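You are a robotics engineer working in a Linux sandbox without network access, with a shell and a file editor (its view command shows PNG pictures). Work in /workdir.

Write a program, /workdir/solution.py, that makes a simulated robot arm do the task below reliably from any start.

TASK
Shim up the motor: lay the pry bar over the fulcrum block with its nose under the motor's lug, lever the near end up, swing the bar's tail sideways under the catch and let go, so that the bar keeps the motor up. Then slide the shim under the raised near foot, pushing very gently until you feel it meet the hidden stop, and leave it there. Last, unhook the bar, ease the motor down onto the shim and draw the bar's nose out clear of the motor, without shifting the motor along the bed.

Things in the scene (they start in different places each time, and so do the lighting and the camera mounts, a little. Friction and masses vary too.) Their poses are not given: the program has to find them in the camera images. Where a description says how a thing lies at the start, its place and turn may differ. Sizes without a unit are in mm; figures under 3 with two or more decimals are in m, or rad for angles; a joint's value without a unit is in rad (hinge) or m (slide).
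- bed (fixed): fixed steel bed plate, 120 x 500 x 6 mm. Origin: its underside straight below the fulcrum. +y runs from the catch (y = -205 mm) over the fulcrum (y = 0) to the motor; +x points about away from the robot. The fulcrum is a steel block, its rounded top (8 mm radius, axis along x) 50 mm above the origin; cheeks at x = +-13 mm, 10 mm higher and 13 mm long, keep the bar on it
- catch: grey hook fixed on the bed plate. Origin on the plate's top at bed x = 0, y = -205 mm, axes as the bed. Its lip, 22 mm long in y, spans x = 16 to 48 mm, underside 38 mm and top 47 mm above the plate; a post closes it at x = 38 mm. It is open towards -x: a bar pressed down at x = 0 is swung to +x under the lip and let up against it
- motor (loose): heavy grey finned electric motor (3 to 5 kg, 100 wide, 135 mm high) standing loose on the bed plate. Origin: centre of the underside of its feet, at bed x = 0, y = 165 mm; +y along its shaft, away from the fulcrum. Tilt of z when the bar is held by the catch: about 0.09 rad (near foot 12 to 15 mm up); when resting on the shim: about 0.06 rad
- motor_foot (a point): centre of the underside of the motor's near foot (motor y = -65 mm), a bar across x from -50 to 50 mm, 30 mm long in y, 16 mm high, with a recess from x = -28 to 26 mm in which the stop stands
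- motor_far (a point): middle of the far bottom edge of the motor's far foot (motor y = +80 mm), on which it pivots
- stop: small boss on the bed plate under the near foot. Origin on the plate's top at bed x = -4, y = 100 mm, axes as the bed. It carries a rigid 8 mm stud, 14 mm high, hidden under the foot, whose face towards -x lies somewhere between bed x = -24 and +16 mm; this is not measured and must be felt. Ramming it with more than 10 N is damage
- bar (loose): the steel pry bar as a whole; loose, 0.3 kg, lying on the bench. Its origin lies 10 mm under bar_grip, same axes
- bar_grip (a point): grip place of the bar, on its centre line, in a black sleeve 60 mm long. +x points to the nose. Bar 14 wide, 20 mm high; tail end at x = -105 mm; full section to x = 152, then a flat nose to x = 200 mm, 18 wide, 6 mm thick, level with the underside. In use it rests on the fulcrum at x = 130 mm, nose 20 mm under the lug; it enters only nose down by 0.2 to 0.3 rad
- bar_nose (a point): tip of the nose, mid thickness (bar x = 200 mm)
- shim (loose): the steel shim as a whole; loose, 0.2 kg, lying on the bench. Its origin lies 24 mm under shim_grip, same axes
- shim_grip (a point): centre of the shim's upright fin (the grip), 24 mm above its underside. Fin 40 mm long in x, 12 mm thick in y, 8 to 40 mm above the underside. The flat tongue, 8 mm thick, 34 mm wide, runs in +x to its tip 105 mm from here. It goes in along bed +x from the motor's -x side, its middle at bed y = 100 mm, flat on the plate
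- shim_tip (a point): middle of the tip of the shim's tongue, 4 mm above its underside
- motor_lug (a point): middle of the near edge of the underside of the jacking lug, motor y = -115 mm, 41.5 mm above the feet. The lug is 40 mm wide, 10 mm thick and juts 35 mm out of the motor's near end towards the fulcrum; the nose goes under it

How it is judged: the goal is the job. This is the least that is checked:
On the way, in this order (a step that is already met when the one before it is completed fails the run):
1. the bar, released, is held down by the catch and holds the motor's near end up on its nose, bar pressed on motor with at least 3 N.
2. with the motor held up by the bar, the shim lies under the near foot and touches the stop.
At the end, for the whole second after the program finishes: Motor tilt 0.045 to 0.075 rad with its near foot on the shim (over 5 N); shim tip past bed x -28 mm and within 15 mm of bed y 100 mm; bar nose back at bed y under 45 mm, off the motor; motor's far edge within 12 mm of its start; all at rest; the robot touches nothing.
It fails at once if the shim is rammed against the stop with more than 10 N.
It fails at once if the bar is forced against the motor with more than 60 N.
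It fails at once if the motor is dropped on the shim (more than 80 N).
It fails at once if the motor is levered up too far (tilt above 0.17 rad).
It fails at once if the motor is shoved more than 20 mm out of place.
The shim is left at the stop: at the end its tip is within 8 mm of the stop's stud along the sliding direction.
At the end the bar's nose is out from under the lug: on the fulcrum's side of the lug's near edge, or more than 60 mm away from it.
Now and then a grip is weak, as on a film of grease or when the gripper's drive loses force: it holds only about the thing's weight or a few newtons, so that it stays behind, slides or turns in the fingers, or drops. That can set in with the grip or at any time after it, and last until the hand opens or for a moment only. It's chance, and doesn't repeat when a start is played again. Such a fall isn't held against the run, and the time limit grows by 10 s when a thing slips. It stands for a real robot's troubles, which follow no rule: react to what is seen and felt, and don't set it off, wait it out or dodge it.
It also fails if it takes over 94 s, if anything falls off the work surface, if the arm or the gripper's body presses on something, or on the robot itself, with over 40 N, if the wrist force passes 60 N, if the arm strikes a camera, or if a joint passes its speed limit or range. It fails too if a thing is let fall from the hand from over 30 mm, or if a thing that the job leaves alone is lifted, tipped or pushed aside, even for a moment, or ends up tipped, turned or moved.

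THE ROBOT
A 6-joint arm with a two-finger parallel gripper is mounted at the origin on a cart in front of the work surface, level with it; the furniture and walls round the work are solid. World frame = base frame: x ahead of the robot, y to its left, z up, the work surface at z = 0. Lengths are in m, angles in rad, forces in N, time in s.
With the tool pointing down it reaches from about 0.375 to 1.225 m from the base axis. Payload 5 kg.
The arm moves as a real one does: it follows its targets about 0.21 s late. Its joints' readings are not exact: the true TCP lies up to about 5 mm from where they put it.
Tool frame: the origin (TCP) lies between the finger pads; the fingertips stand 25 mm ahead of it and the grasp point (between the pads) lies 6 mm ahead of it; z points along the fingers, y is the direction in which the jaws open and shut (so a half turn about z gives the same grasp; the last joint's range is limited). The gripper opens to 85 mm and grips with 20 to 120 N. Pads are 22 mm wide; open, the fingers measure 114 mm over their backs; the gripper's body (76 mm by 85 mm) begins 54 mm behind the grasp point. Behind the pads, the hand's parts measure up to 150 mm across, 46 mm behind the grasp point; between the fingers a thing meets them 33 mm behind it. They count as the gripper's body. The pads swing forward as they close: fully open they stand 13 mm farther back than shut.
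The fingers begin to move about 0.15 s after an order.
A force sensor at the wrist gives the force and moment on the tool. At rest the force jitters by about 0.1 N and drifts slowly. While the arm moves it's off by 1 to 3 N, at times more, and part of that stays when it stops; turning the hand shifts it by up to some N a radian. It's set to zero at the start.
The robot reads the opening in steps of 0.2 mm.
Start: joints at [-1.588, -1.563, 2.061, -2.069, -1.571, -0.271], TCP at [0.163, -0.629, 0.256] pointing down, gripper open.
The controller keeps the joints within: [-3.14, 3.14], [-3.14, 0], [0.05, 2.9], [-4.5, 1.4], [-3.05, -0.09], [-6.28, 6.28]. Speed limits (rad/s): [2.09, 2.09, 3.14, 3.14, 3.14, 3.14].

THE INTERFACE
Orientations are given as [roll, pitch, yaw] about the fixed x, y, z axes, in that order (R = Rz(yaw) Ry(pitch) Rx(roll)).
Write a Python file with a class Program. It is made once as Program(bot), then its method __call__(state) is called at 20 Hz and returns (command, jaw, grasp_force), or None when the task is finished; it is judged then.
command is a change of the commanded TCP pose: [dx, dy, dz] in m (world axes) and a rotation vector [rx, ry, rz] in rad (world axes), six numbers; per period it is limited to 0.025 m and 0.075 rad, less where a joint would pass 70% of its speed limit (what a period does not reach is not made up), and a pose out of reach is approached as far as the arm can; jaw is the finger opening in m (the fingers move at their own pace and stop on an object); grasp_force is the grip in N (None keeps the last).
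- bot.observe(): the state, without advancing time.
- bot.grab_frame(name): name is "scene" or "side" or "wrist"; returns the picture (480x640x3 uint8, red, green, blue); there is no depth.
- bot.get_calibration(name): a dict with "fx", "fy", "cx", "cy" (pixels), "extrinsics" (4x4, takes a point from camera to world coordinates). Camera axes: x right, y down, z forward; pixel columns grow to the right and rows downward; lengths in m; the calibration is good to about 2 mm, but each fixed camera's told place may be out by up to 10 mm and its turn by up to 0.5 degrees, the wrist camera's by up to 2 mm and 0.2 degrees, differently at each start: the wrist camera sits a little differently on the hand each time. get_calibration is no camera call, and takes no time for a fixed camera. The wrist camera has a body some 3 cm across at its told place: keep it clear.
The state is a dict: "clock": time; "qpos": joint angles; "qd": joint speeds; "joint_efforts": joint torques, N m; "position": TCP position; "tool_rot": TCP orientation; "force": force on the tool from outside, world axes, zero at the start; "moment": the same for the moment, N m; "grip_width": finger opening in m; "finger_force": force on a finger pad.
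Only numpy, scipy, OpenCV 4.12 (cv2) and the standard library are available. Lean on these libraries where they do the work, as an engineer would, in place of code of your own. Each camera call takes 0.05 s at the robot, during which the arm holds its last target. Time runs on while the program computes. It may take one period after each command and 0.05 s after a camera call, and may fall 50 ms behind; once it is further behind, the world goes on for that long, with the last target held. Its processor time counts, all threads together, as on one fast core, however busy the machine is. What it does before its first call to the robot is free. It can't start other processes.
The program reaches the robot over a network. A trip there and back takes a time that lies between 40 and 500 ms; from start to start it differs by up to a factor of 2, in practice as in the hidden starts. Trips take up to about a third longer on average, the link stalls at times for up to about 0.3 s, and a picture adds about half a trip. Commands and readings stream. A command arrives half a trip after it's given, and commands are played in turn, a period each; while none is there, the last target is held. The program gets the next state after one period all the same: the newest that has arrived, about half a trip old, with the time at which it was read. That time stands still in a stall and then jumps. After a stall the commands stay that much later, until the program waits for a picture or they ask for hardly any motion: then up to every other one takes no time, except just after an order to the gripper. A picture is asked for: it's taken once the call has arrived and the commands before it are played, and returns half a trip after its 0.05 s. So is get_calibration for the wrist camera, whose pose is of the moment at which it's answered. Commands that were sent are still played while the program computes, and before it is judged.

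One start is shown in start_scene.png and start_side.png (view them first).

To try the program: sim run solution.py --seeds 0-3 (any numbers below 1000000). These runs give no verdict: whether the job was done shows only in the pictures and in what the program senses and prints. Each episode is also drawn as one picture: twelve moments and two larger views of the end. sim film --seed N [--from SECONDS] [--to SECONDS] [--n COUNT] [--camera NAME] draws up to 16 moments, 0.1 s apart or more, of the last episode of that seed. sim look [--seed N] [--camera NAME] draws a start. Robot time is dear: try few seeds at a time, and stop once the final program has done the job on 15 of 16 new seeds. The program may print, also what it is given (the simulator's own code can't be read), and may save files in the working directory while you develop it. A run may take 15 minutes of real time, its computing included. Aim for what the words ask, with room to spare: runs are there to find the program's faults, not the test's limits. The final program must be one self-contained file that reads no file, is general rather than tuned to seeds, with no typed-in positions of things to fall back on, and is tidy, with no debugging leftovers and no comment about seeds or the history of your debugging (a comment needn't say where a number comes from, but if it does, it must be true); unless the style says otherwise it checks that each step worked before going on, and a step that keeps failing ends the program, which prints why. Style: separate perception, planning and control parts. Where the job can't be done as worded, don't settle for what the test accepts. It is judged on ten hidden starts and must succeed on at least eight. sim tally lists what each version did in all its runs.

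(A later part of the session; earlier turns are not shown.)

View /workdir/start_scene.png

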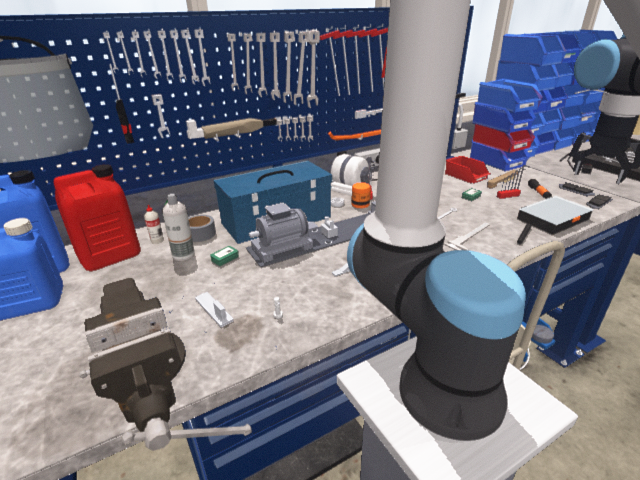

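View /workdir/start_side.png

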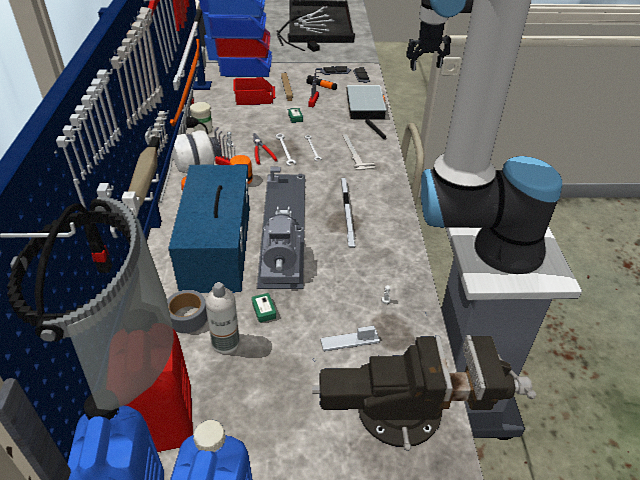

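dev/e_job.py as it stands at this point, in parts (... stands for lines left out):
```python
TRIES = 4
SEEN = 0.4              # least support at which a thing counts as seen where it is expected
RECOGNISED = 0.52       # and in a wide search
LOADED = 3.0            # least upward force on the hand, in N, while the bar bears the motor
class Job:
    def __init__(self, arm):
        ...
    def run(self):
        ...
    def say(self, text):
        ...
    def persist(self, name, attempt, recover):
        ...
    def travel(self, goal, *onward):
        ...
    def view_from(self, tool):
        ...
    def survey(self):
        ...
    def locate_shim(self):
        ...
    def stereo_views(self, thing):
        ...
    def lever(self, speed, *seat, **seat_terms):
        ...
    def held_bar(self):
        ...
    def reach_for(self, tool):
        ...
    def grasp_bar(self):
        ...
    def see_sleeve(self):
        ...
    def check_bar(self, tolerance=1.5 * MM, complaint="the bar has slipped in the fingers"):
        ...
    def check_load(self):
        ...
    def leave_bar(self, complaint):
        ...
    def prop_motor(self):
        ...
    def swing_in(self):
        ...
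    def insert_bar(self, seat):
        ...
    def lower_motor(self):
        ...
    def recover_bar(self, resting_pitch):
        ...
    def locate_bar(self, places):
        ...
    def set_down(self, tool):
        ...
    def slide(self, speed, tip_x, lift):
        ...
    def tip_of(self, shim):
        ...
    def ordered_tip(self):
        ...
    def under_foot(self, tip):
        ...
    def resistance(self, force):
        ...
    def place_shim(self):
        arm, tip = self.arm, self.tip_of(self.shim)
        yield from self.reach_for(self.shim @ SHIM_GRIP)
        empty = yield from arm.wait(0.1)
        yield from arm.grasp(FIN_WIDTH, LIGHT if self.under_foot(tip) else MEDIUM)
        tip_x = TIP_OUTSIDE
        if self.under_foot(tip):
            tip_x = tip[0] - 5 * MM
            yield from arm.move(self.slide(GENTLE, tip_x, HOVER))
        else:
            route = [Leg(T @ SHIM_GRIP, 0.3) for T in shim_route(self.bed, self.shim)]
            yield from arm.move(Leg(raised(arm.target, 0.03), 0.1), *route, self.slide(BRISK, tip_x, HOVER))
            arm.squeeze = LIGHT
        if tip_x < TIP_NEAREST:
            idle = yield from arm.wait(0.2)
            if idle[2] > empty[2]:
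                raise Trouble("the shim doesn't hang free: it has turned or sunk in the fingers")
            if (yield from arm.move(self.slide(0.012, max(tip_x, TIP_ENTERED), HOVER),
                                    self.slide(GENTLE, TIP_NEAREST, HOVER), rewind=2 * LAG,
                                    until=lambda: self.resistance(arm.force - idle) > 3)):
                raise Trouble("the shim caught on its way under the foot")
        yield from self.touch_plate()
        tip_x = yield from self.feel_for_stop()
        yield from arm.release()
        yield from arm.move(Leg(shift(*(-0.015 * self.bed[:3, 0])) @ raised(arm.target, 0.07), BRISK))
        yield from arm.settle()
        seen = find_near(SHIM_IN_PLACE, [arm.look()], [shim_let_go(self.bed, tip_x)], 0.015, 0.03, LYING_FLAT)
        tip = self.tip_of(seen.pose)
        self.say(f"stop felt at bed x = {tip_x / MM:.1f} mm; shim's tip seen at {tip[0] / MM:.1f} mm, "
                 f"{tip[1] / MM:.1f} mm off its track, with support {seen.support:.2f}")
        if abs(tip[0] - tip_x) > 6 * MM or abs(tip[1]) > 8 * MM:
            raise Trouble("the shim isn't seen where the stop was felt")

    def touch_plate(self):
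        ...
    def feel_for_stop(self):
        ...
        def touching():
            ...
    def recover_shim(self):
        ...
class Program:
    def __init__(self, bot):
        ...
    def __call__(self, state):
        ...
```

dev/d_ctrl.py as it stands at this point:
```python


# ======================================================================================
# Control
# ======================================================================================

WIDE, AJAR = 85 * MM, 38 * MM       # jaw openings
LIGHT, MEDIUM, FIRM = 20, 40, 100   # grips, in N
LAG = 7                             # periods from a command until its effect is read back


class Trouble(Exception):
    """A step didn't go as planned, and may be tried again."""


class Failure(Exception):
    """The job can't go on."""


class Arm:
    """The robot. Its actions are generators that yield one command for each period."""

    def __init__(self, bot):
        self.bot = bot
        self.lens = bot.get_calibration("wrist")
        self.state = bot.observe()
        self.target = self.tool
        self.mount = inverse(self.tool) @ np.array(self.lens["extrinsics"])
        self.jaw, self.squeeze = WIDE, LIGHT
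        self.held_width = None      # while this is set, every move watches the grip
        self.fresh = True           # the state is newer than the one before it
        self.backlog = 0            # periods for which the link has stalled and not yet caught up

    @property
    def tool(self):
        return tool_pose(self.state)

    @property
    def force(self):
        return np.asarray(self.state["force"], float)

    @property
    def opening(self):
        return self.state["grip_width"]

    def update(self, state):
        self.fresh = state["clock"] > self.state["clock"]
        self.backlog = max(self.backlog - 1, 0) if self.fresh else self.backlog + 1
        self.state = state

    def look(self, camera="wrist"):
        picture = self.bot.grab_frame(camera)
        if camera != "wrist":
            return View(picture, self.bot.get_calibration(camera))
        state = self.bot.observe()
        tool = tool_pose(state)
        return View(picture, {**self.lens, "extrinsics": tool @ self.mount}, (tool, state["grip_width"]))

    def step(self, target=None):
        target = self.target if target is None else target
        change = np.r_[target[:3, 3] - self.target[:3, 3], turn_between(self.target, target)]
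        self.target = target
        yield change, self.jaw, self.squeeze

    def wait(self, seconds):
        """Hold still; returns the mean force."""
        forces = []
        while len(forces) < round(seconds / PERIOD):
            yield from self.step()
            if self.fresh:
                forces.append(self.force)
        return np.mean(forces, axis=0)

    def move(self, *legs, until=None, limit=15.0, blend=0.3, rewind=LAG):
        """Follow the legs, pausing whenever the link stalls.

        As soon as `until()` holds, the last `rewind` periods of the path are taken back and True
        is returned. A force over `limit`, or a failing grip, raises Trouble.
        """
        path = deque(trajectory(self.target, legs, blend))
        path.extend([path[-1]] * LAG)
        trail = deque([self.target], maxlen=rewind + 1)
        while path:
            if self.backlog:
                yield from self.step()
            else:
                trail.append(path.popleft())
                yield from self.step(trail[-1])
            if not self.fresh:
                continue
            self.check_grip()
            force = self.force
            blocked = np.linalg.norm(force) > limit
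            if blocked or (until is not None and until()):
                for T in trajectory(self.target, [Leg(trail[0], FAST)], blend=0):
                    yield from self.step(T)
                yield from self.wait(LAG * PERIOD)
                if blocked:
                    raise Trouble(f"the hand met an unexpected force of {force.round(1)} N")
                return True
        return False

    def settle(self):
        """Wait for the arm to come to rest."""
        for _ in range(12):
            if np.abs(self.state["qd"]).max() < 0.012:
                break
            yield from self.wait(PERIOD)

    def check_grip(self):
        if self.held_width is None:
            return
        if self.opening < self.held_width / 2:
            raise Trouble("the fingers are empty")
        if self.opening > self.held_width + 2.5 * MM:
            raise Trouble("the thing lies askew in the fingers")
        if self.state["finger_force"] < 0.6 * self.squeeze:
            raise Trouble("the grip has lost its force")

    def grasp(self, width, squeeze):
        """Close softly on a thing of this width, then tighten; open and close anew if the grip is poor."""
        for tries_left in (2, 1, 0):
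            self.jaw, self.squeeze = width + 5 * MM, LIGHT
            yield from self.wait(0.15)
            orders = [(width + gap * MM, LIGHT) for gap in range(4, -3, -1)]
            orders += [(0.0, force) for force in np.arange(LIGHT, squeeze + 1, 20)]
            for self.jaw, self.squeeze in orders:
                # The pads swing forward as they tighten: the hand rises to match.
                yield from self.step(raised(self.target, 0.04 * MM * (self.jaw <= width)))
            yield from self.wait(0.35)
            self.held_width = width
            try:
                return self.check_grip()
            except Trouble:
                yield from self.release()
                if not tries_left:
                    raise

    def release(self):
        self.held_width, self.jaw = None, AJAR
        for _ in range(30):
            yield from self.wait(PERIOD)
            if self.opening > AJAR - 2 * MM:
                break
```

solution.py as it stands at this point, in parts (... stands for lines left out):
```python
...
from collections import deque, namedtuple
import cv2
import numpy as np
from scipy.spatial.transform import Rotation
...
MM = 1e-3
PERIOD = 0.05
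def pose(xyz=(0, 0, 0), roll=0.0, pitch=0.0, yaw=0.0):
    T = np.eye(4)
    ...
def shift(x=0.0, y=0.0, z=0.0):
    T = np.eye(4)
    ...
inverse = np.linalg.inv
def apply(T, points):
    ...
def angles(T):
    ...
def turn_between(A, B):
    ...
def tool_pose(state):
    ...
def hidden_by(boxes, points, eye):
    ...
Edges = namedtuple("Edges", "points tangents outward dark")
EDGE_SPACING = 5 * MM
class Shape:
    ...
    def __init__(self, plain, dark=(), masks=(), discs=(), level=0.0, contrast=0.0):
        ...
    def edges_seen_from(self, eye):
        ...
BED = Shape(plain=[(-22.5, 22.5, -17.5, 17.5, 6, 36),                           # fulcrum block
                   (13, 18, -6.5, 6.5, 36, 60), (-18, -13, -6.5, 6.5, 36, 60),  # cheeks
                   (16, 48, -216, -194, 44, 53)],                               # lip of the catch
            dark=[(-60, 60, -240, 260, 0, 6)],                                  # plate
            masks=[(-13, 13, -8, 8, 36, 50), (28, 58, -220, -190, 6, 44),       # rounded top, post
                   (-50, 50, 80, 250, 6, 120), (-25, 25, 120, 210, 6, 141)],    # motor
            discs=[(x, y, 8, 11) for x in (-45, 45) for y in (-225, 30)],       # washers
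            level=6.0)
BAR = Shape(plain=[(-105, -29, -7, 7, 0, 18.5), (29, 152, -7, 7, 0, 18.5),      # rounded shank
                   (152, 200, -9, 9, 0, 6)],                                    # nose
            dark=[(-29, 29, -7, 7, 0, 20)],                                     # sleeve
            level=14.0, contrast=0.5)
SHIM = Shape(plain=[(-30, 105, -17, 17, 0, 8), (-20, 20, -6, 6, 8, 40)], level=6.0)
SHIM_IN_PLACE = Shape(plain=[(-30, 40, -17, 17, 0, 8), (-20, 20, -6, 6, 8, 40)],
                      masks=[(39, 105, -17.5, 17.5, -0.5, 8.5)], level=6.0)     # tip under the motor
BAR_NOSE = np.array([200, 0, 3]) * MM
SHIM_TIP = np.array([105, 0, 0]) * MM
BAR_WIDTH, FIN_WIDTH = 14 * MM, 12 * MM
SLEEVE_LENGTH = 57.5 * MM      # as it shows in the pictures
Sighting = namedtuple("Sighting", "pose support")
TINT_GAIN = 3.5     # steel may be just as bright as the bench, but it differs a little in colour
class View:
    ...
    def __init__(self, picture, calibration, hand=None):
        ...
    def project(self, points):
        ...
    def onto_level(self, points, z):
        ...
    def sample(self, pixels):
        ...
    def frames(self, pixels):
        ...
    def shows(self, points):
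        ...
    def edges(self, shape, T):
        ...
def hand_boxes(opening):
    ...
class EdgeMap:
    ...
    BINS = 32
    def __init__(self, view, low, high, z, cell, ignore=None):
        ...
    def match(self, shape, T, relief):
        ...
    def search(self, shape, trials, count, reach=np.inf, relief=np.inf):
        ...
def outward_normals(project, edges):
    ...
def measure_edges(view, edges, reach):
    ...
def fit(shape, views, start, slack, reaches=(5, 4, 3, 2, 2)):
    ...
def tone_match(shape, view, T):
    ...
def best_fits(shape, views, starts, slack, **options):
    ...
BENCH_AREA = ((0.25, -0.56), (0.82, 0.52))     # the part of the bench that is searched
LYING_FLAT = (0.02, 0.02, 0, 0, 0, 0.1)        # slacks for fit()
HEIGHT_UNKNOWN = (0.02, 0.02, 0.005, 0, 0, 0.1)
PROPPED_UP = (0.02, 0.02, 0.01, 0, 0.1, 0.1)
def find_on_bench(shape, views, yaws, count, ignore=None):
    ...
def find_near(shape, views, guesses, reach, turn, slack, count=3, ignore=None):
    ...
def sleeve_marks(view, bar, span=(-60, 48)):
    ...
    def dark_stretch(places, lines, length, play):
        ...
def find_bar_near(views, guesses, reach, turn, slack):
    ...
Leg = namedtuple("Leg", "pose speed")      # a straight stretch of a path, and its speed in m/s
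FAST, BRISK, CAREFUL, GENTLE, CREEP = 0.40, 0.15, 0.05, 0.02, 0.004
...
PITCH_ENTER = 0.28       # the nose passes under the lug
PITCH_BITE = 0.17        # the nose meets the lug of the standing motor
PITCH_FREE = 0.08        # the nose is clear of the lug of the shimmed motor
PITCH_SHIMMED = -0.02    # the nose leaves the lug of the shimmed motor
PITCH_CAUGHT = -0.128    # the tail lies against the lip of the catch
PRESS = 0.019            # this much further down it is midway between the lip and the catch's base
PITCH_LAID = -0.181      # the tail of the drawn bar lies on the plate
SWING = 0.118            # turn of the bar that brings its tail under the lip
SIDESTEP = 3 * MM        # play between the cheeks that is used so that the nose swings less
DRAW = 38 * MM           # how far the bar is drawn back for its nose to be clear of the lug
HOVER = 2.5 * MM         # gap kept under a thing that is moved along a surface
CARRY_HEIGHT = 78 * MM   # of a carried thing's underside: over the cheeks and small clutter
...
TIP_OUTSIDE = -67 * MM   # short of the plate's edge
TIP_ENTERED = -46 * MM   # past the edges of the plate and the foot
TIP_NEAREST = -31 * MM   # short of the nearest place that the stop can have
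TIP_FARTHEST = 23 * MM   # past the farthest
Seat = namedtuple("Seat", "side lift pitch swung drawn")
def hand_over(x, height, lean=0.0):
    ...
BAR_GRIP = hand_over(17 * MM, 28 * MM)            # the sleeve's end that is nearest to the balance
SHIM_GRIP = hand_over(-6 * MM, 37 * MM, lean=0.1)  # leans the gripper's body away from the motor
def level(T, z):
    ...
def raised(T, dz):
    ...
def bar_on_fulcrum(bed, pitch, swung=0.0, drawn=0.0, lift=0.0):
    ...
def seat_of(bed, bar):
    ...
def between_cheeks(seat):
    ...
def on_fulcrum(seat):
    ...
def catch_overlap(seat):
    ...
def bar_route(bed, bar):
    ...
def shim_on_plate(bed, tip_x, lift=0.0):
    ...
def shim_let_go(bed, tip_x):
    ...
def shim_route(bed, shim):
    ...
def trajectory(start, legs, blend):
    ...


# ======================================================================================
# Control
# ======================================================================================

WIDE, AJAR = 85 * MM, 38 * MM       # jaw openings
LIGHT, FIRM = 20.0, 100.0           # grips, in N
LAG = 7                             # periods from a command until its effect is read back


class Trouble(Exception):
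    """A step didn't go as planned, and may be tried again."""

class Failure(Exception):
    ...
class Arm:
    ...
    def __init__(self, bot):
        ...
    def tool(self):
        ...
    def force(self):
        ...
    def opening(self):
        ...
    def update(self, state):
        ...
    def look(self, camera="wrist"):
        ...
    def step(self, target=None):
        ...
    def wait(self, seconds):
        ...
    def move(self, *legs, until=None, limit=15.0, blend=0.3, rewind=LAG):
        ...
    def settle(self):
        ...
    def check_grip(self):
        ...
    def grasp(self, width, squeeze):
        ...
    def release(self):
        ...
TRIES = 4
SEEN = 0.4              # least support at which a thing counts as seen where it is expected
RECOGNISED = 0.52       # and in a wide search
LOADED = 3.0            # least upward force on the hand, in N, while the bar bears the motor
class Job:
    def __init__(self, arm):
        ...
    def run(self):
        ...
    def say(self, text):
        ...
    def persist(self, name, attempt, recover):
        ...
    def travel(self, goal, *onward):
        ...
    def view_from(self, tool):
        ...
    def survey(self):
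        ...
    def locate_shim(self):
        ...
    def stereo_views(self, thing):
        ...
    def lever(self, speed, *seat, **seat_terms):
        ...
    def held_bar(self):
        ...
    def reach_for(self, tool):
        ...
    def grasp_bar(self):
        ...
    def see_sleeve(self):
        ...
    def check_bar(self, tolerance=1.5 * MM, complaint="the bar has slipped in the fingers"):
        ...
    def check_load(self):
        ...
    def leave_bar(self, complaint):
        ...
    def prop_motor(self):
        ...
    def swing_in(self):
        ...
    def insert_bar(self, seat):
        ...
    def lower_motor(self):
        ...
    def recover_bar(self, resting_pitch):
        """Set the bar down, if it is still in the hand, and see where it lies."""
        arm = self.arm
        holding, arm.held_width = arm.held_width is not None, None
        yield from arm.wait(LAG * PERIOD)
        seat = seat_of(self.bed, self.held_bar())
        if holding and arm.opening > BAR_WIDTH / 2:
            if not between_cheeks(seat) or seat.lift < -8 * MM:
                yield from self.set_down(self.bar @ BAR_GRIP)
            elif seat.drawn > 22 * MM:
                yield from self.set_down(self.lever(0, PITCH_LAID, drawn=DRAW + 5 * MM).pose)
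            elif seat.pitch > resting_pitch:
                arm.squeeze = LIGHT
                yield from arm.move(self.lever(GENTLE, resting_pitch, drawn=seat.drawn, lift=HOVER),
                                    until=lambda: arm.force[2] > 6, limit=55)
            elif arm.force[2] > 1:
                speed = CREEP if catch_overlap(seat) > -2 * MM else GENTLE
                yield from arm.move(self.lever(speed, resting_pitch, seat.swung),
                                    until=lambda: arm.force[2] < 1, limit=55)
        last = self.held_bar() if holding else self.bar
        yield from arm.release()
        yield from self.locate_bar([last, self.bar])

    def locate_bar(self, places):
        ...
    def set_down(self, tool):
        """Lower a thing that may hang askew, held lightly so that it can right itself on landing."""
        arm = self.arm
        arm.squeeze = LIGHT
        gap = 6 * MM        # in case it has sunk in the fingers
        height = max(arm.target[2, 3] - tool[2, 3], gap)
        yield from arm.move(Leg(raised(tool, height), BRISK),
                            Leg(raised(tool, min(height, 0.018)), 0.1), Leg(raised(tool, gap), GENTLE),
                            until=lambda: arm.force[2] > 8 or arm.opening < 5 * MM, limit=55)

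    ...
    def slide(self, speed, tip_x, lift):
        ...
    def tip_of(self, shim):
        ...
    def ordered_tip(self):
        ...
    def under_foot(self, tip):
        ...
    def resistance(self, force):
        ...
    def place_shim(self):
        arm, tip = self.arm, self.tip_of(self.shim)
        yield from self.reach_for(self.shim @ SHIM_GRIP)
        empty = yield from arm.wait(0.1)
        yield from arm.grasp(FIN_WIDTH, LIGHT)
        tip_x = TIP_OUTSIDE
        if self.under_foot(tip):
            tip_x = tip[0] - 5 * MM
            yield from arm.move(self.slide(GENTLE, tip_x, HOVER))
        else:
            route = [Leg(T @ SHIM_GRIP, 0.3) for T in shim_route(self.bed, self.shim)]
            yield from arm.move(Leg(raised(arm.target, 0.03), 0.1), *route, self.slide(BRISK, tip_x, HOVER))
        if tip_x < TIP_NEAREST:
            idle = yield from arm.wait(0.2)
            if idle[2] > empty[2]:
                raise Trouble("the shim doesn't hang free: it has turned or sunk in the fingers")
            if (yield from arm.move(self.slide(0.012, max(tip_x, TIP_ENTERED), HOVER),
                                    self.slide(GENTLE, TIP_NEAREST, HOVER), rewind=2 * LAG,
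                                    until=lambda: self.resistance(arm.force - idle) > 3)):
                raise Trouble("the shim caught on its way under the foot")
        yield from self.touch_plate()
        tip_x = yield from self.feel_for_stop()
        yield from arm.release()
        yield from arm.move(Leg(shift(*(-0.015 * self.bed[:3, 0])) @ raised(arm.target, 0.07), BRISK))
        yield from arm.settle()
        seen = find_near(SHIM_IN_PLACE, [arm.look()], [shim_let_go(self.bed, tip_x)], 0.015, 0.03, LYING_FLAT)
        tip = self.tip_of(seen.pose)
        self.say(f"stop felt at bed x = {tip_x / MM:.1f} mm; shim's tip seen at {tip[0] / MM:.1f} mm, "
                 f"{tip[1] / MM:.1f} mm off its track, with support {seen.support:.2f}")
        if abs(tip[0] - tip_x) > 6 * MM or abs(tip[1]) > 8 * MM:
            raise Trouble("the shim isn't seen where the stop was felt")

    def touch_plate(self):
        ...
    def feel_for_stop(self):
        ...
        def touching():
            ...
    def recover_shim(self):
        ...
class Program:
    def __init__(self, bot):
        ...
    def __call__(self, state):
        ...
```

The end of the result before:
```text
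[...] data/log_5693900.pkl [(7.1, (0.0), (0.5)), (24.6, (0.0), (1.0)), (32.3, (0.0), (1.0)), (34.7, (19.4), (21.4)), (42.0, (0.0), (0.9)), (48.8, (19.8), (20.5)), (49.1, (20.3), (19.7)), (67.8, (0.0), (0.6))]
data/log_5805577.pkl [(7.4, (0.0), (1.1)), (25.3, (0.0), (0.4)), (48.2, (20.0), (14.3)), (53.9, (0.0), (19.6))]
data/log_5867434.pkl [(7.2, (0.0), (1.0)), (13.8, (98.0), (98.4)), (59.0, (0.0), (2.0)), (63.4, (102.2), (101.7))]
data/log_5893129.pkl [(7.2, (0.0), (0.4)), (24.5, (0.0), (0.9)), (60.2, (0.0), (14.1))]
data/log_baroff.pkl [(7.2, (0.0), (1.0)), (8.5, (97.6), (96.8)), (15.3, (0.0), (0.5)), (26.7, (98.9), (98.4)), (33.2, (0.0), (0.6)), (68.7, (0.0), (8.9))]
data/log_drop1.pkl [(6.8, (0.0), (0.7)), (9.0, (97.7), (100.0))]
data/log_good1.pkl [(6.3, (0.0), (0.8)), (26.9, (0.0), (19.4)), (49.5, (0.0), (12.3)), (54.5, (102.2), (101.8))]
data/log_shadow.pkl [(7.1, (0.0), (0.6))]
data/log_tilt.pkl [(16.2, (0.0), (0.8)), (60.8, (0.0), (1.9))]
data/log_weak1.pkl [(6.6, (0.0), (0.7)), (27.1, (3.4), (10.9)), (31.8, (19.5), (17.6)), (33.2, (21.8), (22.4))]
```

```bash
cd /workdir; python3 - <<'E'
exec(open('/workdir/dev/ed.py').read())
ed('e_job',"arm.grasp(FIN_WIDTH, LIGHT if self.under_foot(tip) else MEDIUM)","arm.grasp(FIN_WIDTH, LIGHT)",
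'''HOVER))
            arm.squeeze = LIGHT
        if tip_x''','''HOVER))
        if tip_x''')
ed('d_ctrl',"LIGHT, MEDIUM, FIRM = 20, 40, 100   #","LIGHT, FIRM = 20.0, 100.0           #")
E
bash dev/inj "{0:[('insert_bar',2.1,'drop')],1:[('swing_in',-.0,'grease'),('feel_for_stop',6,'grease')],4:[('insert_bar',3.4,'drop')],7:[('lower_motor',4.9,'grease')]}"; sim run dev/logged.py --seeds 0,1,4,7
```

```text
seed 0: stopped at 27.04 s: the force at the wrist passed 60 N (27.04 s, 1.77 s of it while the program computed)
  peaks (forces smoothed over 0.04 s; joint_speed as a share of its limit): {'wrist_N': 62.04, 'joint_speed': 0.34}
  printed:
    log 5628638
      4.4 s  bed seen with support 0.70, bar with 0.71
          7.3 [-30.8  27. ] 0.8 [0.9 1.1 1.9] p0.000
          8.1 [-30.5  27. ] 0.8 [-0.   0.  -3.1] p-0.000
          10.0 [-19.2  46. ] -0.1 [ 0.2  0.2 -0.2] p0.000
     10.0 s  trouble in propping the motor up: the bar has slipped in the fingers
          injected ('insert_bar', 2.1, 'drop') at 9.4
     13.8 s  bar seen with support 0.42
     20.9 s  trouble in propping the motor up: the fingers are empty
     24.9 s  bar seen with support 0.45
seed 1: stopped at 94.01 s: out of time (94.01 s, 1.7 s of it while the program computed)
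  peaks (forces smoothed over 0.04 s; joint_speed as a share of its limit): {'wrist_N': 21.96, 'joint_speed': 0.48}
  printed:
    log 5805577
      4.8 s  bed seen with support 0.79, bar with 0.61
          7.7 [-29.5  27.2] -1.1 [-2.4  0.7  4.2] p0.000
          8.6 [-29.5  27. ] -1.2 [-0.  0. -3.] p-0.000
          10.6 [-29.5  27. ] -1.2 [ 0.1 -0.1 -3.3] p-0.000
          12.7 [-29.5  27. ] -1.2 [ 0.   0.3 -2.5] p0.280
          14.7 [-29.5  27. ] -1.4 [  0.6 -16.1   9.5] p-0.141
          16.9 [-5.  45.5] -1.6 [-1.7  1.7 -0.1] p-0.147
     16.9 s  trouble in propping the motor up: the bar has slipped in the fingers
          injected ('swing_in', -0.0, 'grease') at 14.7
     20.8 s  bar seen with support 0.65
          24.1 [-29.   27.8] -1.1 [0.9 1.4 0.6] p0.162
          25.4 [-29.2  27.8] -1.1 [ 0.   0.2 -2.9] p0.279
          27.6 [-29.2  27.8] -1.2 [  0.5 -15.6   8.5] p-0.141
          29.9 [-29.2  27.8] -1.4 [-5.4 -8.4  8.2] p-0.145
          31.7 [-29.8  27.2] -1.4 [-0.1  0.1  0. ] p-0.133
     32.9 s  the catch holds the bar, and the bar holds the motor up
     35.6 s  shim seen with support 0.73
          touch [-31.   -0.    0.4] bed z 1.9
          push peak 1.0
     75.9 s  trouble in placing the shim: the stop isn't felt anywhere along the shim's way
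          injected ('feel_for_stop', 6, 'grease') at 52.5
     79.9 s  shim seen at the foot with support 0.73
          touch [-13.1  -0.    2.5] bed z 1.9
          push peak 3.8
     92.8 s  stop felt at bed x = -7.7 mm; shim's tip seen at -8.1 mm, -0.7 mm off its track, with support 0.69
seed 4: ran (81.77 s, 1.52 s of it while the program computed)
  peaks (forces smoothed over 0.04 s; joint_speed as a share of its limit): {'wrist_N': 27.61, 'joint_speed': 0.5}
  printed:
    log 5693900
      4.7 s  bed seen with support 0.75, bar with 0.69
          7.6 [-30.2  27. ] 0.1 [1.5 1.3 3.9] p0.000
          8.5 [-30.2  27. ] 0.1 [-0.3  0.3 -3.2] p-0.000
          10.4 [-30.2  27. ] 0.2 [-0.   0.2 -3.1] p-0.000
     11.7 s  trouble in propping the motor up: the fingers are empty
          injected ('insert_bar', 3.4, 'drop') at 11.0
     15.6 s  bar seen with support 0.74
          18.8 [-27.8  30.2] 0.4 [ 0.9 -0.6  0.2] p-0.189
          21.8 [-27.8  30.2] 0.3 [-0.1  0.2 -2.8] p0.280
          23.9 [-27.5  30.2] 0.1 [ -5.7 -19.8   9.9] p-0.140
          26.2 [-27.8  30.2] 0.1 [ -9.2 -12.1   7. ] p-0.145
          27.6 [-29.   29.2] 0.3 [-0.1  0.   0.2] p-0.146
     28.9 s  the catch holds the bar, and the bar holds the motor up
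     31.2 s  shim seen with support 0.81
     38.8 s  trouble in placing the shim: the shim caught on its way under the foot
     42.5 s  shim seen with support 0.81
          touch [-31.  -0.   1.] bed z -1.5
          push peak 3.6
     66.8 s  stop felt at bed x = -10.6 mm; shim's tip seen at -9.9 mm, 0.7 mm off its track, with support 0.78
          71.1 [-29.2  28.5] 0.1 [-1.6 -0.3  2. ] p-0.143
          72.2 [-29.2  28.5] 0.1 [ -6.5 -12.8  11.8] p-0.158
          76.3 [-29.5  28.5] 0.2 [1.2 3.  0.7] p0.078
          78.7 [-29.2  28.5] 0.2 [ 0.1  0.4 -2.1] p-0.178
          79.2 [-30.2  26.8] 0.1 [0.1 0.1 0.1] p-0.181
     80.4 s  done: the motor rests on the shim and the bar is clear
seed 7: ran (84.6 s, 2.05 s of it while the program computed)
  peaks (forces smoothed over 0.04 s; joint_speed as a share of its limit): {'wrist_N': 28.61, 'joint_speed': 0.53}
  printed:
    log 5636844
      4.7 s  bed seen with support 0.81, bar with 0.68
          7.8 [-30.2  27. ] -0.4 [1.5 0.2 1. ] p0.000
          8.7 [-30.  27.] -0.4 [ 0.2 -0.2 -3.3] p-0.000
          10.3 [-30.  27.] -0.4 [-0.1 -0.  -3.1] p-0.000
          12.8 [-30.  27.] -0.5 [ 0.1  0.2 -2.9] p0.280
          15.0 [-30.  27.] -0.7 [ -5.  -23.1  13.7] p-0.140
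          17.2 [-30.2  27. ] -0.7 [ -8.7 -14.9  11.6] p-0.144
          19.2 [-31.2  26.2] -1.0 [ 0.1 -0.2 -0.2] p-0.133
     20.4 s  the catch holds the bar, and the bar holds the motor up
     22.9 s  shim seen with support 0.69
          touch [-31.    0.    0.6] bed z 1.1
          push peak 3.9
     51.4 s  stop felt at bed x = -2.9 mm; shim's tip seen at -3.0 mm, 0.7 mm off its track, with support 0.66
          55.7 [-29.   28.2] -0.8 [-1.1 -0.5  1.5] p-0.129
          56.8 [-29.2  28.5] -0.6 [-0.1 -5.   6.7] p-0.146
          60.4 [-30.2  24.2] -1.3 [ 0.7  0.1 -1.1] p0.078
     60.4 s  trouble in lowering the motor: the bar has slipped in the fingers
          injected ('lower_motor', 4.9, 'grease') at 56.3
     65.7 s  bar seen with support 0.71
          70.2 [-29.2  28.2] -0.1 [ 2.5  0.2 -0.3] p-0.025
     70.5 s  trouble in lowering the motor: the grip has lost its force
     74.2 s  bar seen with support 0.70
          77.4 [-29.   28.5] -0.3 [2.1 0.3 0.3] p-0.024
          79.0 [-29.   28.5] -0.4 [ 0.   1.6 -1. ] p0.078
          81.4 [-29.   28.5] -0.3 [ 0.  -0.3 -3. ] p-0.179
          82.0 [-29.8  27. ] -0.2 [-0.  -0.2  0.2] p-0.181
     83.2 s  done: the motor rests on the shim and the bar is clear
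seed 0 drawn, picture: /workdir/pics/film_96_0.png
seed 1 drawn, picture: /workdir/pics/film_96_1.png
seed 4 drawn, picture: /workdir/pics/film_96_4.png
seed 7 drawn, picture: /workdir/pics/film_96_7.png
4 run
```

```bash
cd /workdir; cp data/log_5628638.pkl data/log_drop2.pkl;cp data/log_5805577.pkl data/log_gr.pkl; python3 -c "
exec(open('dev/t3.py').read())
S,V=load('5628638');W=V[-5:];S,V=load('5693900');trace(S,36.3,38.8,2);bed=bedof(V);tr(S,bed,24,27.6,4);pics(W+[v for v in V if 15<v.t<16 or 27<v.t<28 or 42<v.t<43 or 79<v.t],3,1)
S,V=load('5636844');tr(S,bedof(V),56,60,4);S,V=load('gr');trace(S,52,68,12)"
```

View /workdir/data/m.png

```text
36.33 [449.35  50.91 113.51] [ -7.32 -75.49 -17.69] p0.099 F [ 0.6  1.1 -1.3] M [0.02 0.32 0.  ] 11.5 23.0
36.42 [446.24  23.2  112.59] [ -1.73 -48.41 -31.39] p0.100 F [-0.5 -1.2 -0.6] M [-0.1   0.31 -0.02] 11.5 23.0
36.52 [443.94   1.13 108.71] [  3.1  -26.64 -42.29] p0.100 F [-1.4 -0.6 -1.2] M [-0.15  0.34 -0.01] 11.5 23.0
36.62 [443.29 -12.26 101.8 ] [  5.87 -13.51 -47.79] p0.100 F [-0.4 -0.4 -0.7] M [-0.14  0.35 -0.03] 11.5 23.0
36.73 [444.21 -20.3   89.61] [  6.23  -5.62 -43.07] p0.100 F [ 0.3 -0.1 -2.2] M [-0.03  0.33 -0.01] 11.5 23.0
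36.83 [445.97 -23.52  76.4 ] [  4.91  -2.46 -32.41] p0.100 F [-0.   0.5 -2.2] M [0.01 0.32 0.  ] 11.5 23.0
36.92 [447.79 -24.93  63.8 ] [  3.09  -1.05 -19.81] p0.100 F [ 0.   0.5 -2.7] M [0.04 0.3  0.01] 11.5 23.0
37.02 [449.18 -25.47  54.08] [  1.7   -0.51 -10.09] p0.099 F [ 0.5  0.5 -2.9] M [0.05 0.32 0.  ] 11.5 23.0
37.12 [449.93 -25.71  48.64] [ 0.95 -0.27 -4.64] p0.099 F [ 0.3 -0.2 -3.1] M [0.04 0.32 0.01] 11.5 23.0
37.22 [450.37 -25.82  45.8 ] [ 0.51 -0.15 -1.81] p0.099 F [-0.   0.7 -2.5] M [0.06 0.31 0.01] 11.5 23.0
37.27 [450.5  -25.85  45.11] [ 0.38 -0.13 -1.12] p0.099 F [-0.2  0.5 -2.1] M [0.05 0.3  0.01] 11.5 23.0
37.27 [450.5  -25.85  45.11] [ 0.38 -0.13 -1.12] p0.099 F [-0.2  0.5 -2.1] M [0.05 0.3  0.01] 11.5 23.0
37.52 [450.72 -25.9   43.98] [ 0.17 -0.08  0.01] p0.100 F [ 0.2  0.6 -1.9] M [0.05 0.32 0.01] 11.5 23.0
37.62 [450.73 -25.91  43.92] [ 0.45 -0.1   0.07] p0.100 F [ 0.4  0.5 -2. ] M [0.05 0.31 0.  ] 11.5 23.0
37.72 [450.74 -25.91  43.9 ] [ 1.14 -0.19  0.09] p0.100 F [ 0.2  0.5 -2. ] M [0.06 0.31 0.01] 11.5 23.0
37.83 [450.82 -25.92  43.88] [ 2.15 -0.31  0.11] p0.100 F [ 0.2  0.6 -2. ] M [0.06 0.32 0.  ] 11.5 23.0
37.92 [451.1  -25.95  43.88] [ 3.06 -0.42  0.12] p0.100 F [-0.1  0.3 -2.1] M [0.06 0.33 0.  ] 11.5 23.0
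38.02 [451.78 -26.03  43.87] [ 3.57 -0.48  0.12] p0.100 F [-0.   0.7 -2.2] M [0.05 0.33 0.01] 11.5 23.0
38.12 [452.72 -26.15  43.88] [ 3.83 -0.51  0.11] p0.100 F [ 0.1  0.2 -1.9] M [0.06 0.32 0.01] 11.5 23.0
38.21 [453.61 -26.26  43.88] [ 4.12 -0.54  0.11] p0.100 F [-0.1  0.3 -1.8] M [0.06 0.31 0.01] 11.5 23.0
38.32 [454.85 -26.4   43.88] [ 4.07 -0.54  0.11] p0.100 F [ 0.1  0.4 -2.1] M [0.06 0.31 0.  ] 11.5 23.0
38.42 [456.12 -26.56  43.88] [ 4.   -0.53  0.11] p0.100 F [ 0.4  0.5 -1.9] M [0.05 0.31 0.  ] 11.5 23.0
38.52 [456.8  -26.54  43.59] [-4.93  0.45  0.4 ] p0.099 F [-12.8   1.4   3.7] M [ 0.23  3.35 -0.07] 11.7 24.0
38.62 [456.94 -26.42  43.13] [-5.07  0.32  0.86] p0.097 F [-16.8   1.5   5.8] M [ 0.23  4.39 -0.15] 11.7 24.5
38.73 [455.67 -26.48  43.78] [-3.79  0.38  0.21] p0.099 F [ 0.3  0.4 -2.1] M [0.04 0.27 0.  ] 11.5 23.0
24.10 fulc [ 1.5 -2.1 51. ] tail [   1.4 -224.8   19.1] [-0.002 -0.142  1.57 ] F [ -3.2 -20.9   9.8] M [-6.37  0.9   0.51] 11.9 102.0
24.32 fulc [ 1.5 -2.  51. ] tail [   1.8 -224.7   19. ] [-0.002 -0.143  1.572] F [ -3.7 -20.7  10.1] M [-6.3   1.01  0.52] 11.9 102.0
24.52 fulc [ 1.6 -1.8 50.8] tail [   4.  -224.5   18.8] [-0.002 -0.143  1.581] F [ -4.5 -20.2   7.9] M [-6.19  1.22  0.48] 11.9 101.8
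24.72 fulc [ 1.8 -1.7 50.7] tail [   7.2 -224.4   18.6] [-0.001 -0.143  1.595] F [ -5.5 -20.3   8. ] M [-6.19  1.58  0.66] 11.9 101.8
24.92 fulc [ 1.9 -1.6 50.6] tail [  10.6 -224.1   18.5] [-0.001 -0.143  1.61 ] F [-11.8 -21.8   9.2] M [-6.36  3.19  0.78] 11.9 102.0
25.12 fulc [ 2.1 -1.4 50.3] tail [  13.9 -223.8   18.1] [-0.    -0.144  1.624] F [ -6.7 -21.    2.1] M [-6.31  1.89  0.49] 11.9 100.8
25.32 fulc [ 2.4 -1.3 50.3] tail [  17.5 -223.4   18. ] [-0.    -0.144  1.639] F [ -7.6 -19.5   2.8] M [-5.84  2.04  0.65] 11.9 100.9
25.52 fulc [ 2.7 -1.2 50.3] tail [  21.1 -223.1   18. ] [ 0.    -0.144  1.654] F [ -7.6 -18.3   3.8] M [-5.34  2.08  0.74] 11.9 101.1
25.72 fulc [ 3.1 -1.1 50.3] tail [  24.8 -222.7   18. ] [ 0.    -0.144  1.668] F [ -7.6 -15.7   5.3] M [-4.72  2.08  0.82] 11.9 101.3
25.92 fulc [ 3.4 -1.  50.4] tail [  28.1 -222.3   17.9] [-0.    -0.145  1.682] F [ -7.7 -13.7   6.9] M [-4.1   2.09  0.89] 11.9 101.4
26.12 fulc [ 3.6 -1.  50.4] tail [  29.5 -222.1   18. ] [-0.    -0.145  1.687] F [ -7.7 -13.2   7.2] M [-3.99  2.06  0.9 ] 11.9 101.5
26.48 fulc [ 3.6 -1.  50.4] tail [  29.7 -222.1   18. ] [-0.    -0.145  1.688] F [ -7.6 -12.8   7.2] M [-3.86  2.03  0.86] 11.9 101.5
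26.68 fulc [ 3.6 -1.  50.4] tail [  29.7 -222.1   18.1] [ 0.    -0.144  1.688] F [ -7.  -13.2   5.6] M [-4.03  1.94  0.83] 11.9 101.4
26.88 fulc [ 3.5 -1.  50.2] tail [  29.7 -222.2   18.6] [ 0.    -0.141  1.688] F [ -2.3 -14.1  -3.6] M [-4.5   0.52  0.59] 11.9 100.1
27.08 fulc [ 3.5 -1.  50.1] tail [  29.6 -222.3   18.6] [ 0.    -0.14   1.688] F [ -4.4 -14.2   0.4] M [-4.38  1.15  0.69] 11.9 100.3
27.27 fulc [ 3.6 -1.  50.3] tail [  29.7 -222.2   18.2] [ 0.    -0.143  1.688] F [ -6.6 -13.8   5.1] M [-4.16  1.78  0.79] 11.9 101.0
27.48 fulc [ 3.5 -0.8 50.2] tail [  29.7 -222.    17.9] [ 0.    -0.144  1.688] F [-0.1 -1.1 -0.5] M [-0.45 -0.01  0.  ] 15.5 0.0
56.08 fulc [ 2.9 -0.2 50.8] tail [  29.1 -221.8   21.9] [-0.    -0.129  1.689] F [-1.  -0.6  1.3] M [-0.37  0.23  0.24] 11.5 99.8
56.28 fulc [ 2.9 -0.2 50.8] tail [  29.1 -221.8   21.7] [-0.001 -0.13   1.689] F [-2.2 -1.7  4.4] M [-0.6   0.61  0.35] 11.5 99.9
56.47 fulc [ 2.9  0.  51. ] tail [  29.2 -221.4   20.6] [-0.001 -0.136  1.689] F [-3.7 -7.3 10. ] M [-2.01  1.07  0.5 ] 11.5 100.0
56.68 fulc [ 2.8  0.8 50.9] tail [  28.9 -220.3   18.6] [-0.001 -0.144  1.689] F [ 0.  -5.2  6.9] M [-1.39  0.01  0.12] 13.9 100.0
57.17 fulc [ 2.7  1.1 50.8] tail [  28.8 -219.9   17.9] [-0.001 -0.147  1.689] F [ 0.5 -4.7  6.4] M [-1.29 -0.18  0.08] 13.9 100.0
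57.38 fulc [ 2.7  1.1 50.8] tail [  28.4 -220.    17.9] [-0.001 -0.147  1.687] F [ 2.2 -4.8  5. ] M [-1.39 -0.58  0.03] 13.9 100.0
57.56 fulc [ 2.7  1.1 50.9] tail [  25.5 -220.3   18. ] [-0.002 -0.147  1.674] F [ 8.2 -5.1  0.3] M [-1.68 -2.46 -0.29] 14.0 100.0
57.77 fulc [ 2.2  1.1 51. ] tail [  18.1 -220.9   18.2] [-0.002 -0.146  1.642] F [12.1 -7.4 -4.2] M [-2.44 -3.46 -0.47] 14.1 100.0
57.96 fulc [ 1.2  1.2 51. ] tail [   9.5 -221.2   18.1] [-0.002 -0.147  1.608] F [ 2.2 -0.2  1.6] M [-0.33 -0.34 -0.05] 14.1 100.0
58.17 fulc [-0.5  1.9 50.4] tail [   1.7 -220.7   17.2] [-0.    -0.148  1.581] F [ 0.1 -0.4 -2.5] M [-0.44 -0.1  -0.04] 14.1 100.0
58.37 fulc [-0.7  1.9 50.3] tail [  -0.3 -220.7   17.1] [-0.    -0.148  1.573] F [ 1.4  0.1 -1.3] M [-0.29 -0.3  -0.07] 14.1 100.0
58.58 fulc [-0.7  1.9 50.3] tail [  -0.6 -220.7   17.2] [-0.    -0.148  1.571] F [ 1.4  0.3 -1.3] M [-0.23 -0.35 -0.06] 14.1 100.0
58.77 fulc [-0.7  1.6 50.3] tail [  -0.7 -221.3   19.1] [ 0.    -0.139  1.571] F [ 1.   0.3 -1.4] M [-0.27 -0.28 -0.06] 14.1 100.0
58.97 fulc [-0.8  0.9 50.1] tail [  -0.7 -222.7   24.5] [ 0.    -0.114  1.571] F [ 1.   0.2 -1.3] M [-0.21 -0.29 -0.04] 14.1 100.0
59.17 fulc [-0.8 -0.1 50. ] tail [  -0.7 -224.3   31.5] [ 0.    -0.082  1.571] F [ 1.   0.2 -1.6] M [-0.13 -0.29 -0.04] 14.1 100.0
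59.37 fulc [-0.8 -1.1 49.9] tail [  -0.7 -225.8   38.8] [ 0.    -0.049  1.571] F [ 0.8 -0.  -1.1] M [-0.05 -0.29 -0.04] 14.1 100.0
59.57 fulc [-0.8 -2.  49.9] tail [  -0.7 -227.    46.3] [ 0.    -0.016  1.571] F [ 0.5 -0.2 -0.5] M [ 0.01 -0.28 -0.02] 14.1 100.0
59.77 fulc [-0.8 -2.7 50. ] tail [  -0.7 -227.6   53.9] [0.    0.017 1.571] F [ 0.9 -0.2 -1.4] M [ 0.08 -0.26 -0.  ] 14.1 100.0
59.97 fulc [-0.8 -3.2 50.1] tail [  -0.7 -227.9   61.3] [0.    0.05  1.571] F [ 0.7  0.2 -1.4] M [ 0.14 -0.25 -0.  ] 14.0 100.0
52.03 [476.65  53.55  45.18] [0.88 0.05 0.12] p0.100 F [-0.7  0.1 -1.7] M [-0.03  0.32 -0.01] 11.7 19.7
52.62 [477.92  53.7   45.19] [0.91 0.05 0.11] p0.100 F [-0.7 -0.1 -1.8] M [-0.03  0.33  0.  ] 11.7 20.0
53.23 [478.67  53.8   45.18] [0.93 0.05 0.12] p0.100 F [-0.7  0.2 -1.8] M [-0.02  0.34 -0.01] 11.7 20.0
53.78 [479.63  53.91  45.18] [1.17 0.08 0.12] p0.100 F [-0.9  0.2 -1.9] M [-0.03  0.34  0.  ] 11.8 20.0
54.43 [480.95  54.08  45.18] [1.16 0.08 0.12] p0.100 F [-0.7  0.1 -1.8] M [-0.03  0.32  0.01] 11.9 20.0
55.03 [482.26  54.23  45.19] [1.16 0.09 0.11] p0.100 F [-0.7  0.1 -1.7] M [-0.03  0.32 -0.01] 11.9 20.0
55.63 [483.58  54.39  45.21] [1.15 0.09 0.09] p0.100 F [-1.   0.3 -1.2] M [-0.01  0.32 -0.01] 12.0 20.0
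56.23 [484.89  54.55  45.21] [1.15 0.09 0.09] p0.100 F [-1.3  0.1 -0.4] M [-0.03  0.43  0.01] 12.0 20.0
56.84 [486.23  54.71  45.22] [1.12 0.09 0.08] p0.100 F [-1.5  0.1 -0.4] M [-0.03  0.44  0.01] 12.0 20.0
57.42 [487.5   54.87  45.22] [1.16 0.1  0.08] p0.100 F [-1.4  0.2 -0.3] M [-0.03  0.43 -0.01] 12.0 20.0
58.04 [488.81  55.03  45.2 ] [-0.47 -0.11  0.1 ] p0.100 F [-2.6  0.1  0.3] M [-0.1   0.68 -0.01] 12.0 20.0
58.63 [488.41  54.96  45.25] [ 0.09 -0.02  0.05] p0.100 F [-0.2  0.1 -1.1] M [-0.02  0.15  0.01] 12.0 20.0
59.15 [488.42  55.    45.22] [ 0.47 -0.01  0.08] p0.100 F [-1.4  0.2 -0.3] M [-0.01  0.45  0.02] 12.0 20.0
59.83 [488.86  55.04  45.22] [0.45 0.01 0.08] p0.100 F [-1.5  0.1 -0.3] M [-0.03  0.45  0.  ] 12.0 20.0
60.42 [489.27  55.08  45.22] [0.45 0.02 0.08] p0.100 F [-1.6  0.  -0.5] M [-0.03  0.46  0.01] 12.0 20.0
61.03 [489.62  55.14  45.18] [0.52 0.01 0.12] p0.100 F [-2.6 -0.2  0.1] M [-0.1   0.71  0.01] 12.0 20.0
61.63 [490.03  55.19  45.18] [ 0.29 -0.02  0.12] p0.100 F [-2.6 -0.4  0.1] M [-0.1  0.7  0. ] 12.0 20.0
62.23 [490.11  55.21  45.17] [0.59 0.01 0.13] p0.100 F [-2.8 -0.4  0.3] M [-0.11  0.77  0.01] 12.0 20.0
62.83 [490.8   55.29  45.18] [1.21 0.09 0.12] p0.100 F [-2.5 -0.2  0. ] M [-0.08  0.72  0.01] 12.0 20.0
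63.43 [492.09  55.45  45.17] [1.23 0.09 0.13] p0.100 F [-2.5 -0.1  0. ] M [-0.07  0.73  0.  ] 12.0 20.0
64.03 [493.41  55.62  45.17] [1.22 0.08 0.13] p0.100 F [-2.3 -0.   0.1] M [-0.03  0.7   0.01] 12.0 20.0
64.63 [494.72  55.79  45.17] [1.22 0.08 0.13] p0.100 F [-2.2  0.   0.4] M [-0.01  0.71  0.02] 12.0 20.0
65.23 [496.03  55.95  45.17] [1.22 0.08 0.13] p0.100 F [-2.3  0.1  0.2] M [0.01 0.7  0.02] 12.0 20.0
65.83 [497.34  56.12  45.17] [1.22 0.07 0.13] p0.100 F [-2.8  0.3  0.3] M [0.02 0.7  0.01] 12.0 20.0
66.43 [498.64  56.28  45.17] [1.23 0.07 0.13] p0.100 F [-2.4  0.3  0.3] M [0.04 0.71 0.02] 12.0 20.0
67.03 [499.94  56.45  45.16] [1.24 0.06 0.14] p0.100 F [-2.6  0.2  0.2] M [0.05 0.72 0.03] 12.0 20.0
67.62 [501.23  56.61  45.16] [1.26 0.06 0.14] p0.100 F [-2.8  0.5 -0. ] M [0.09 0.72 0.03] 12.0 20.0
```

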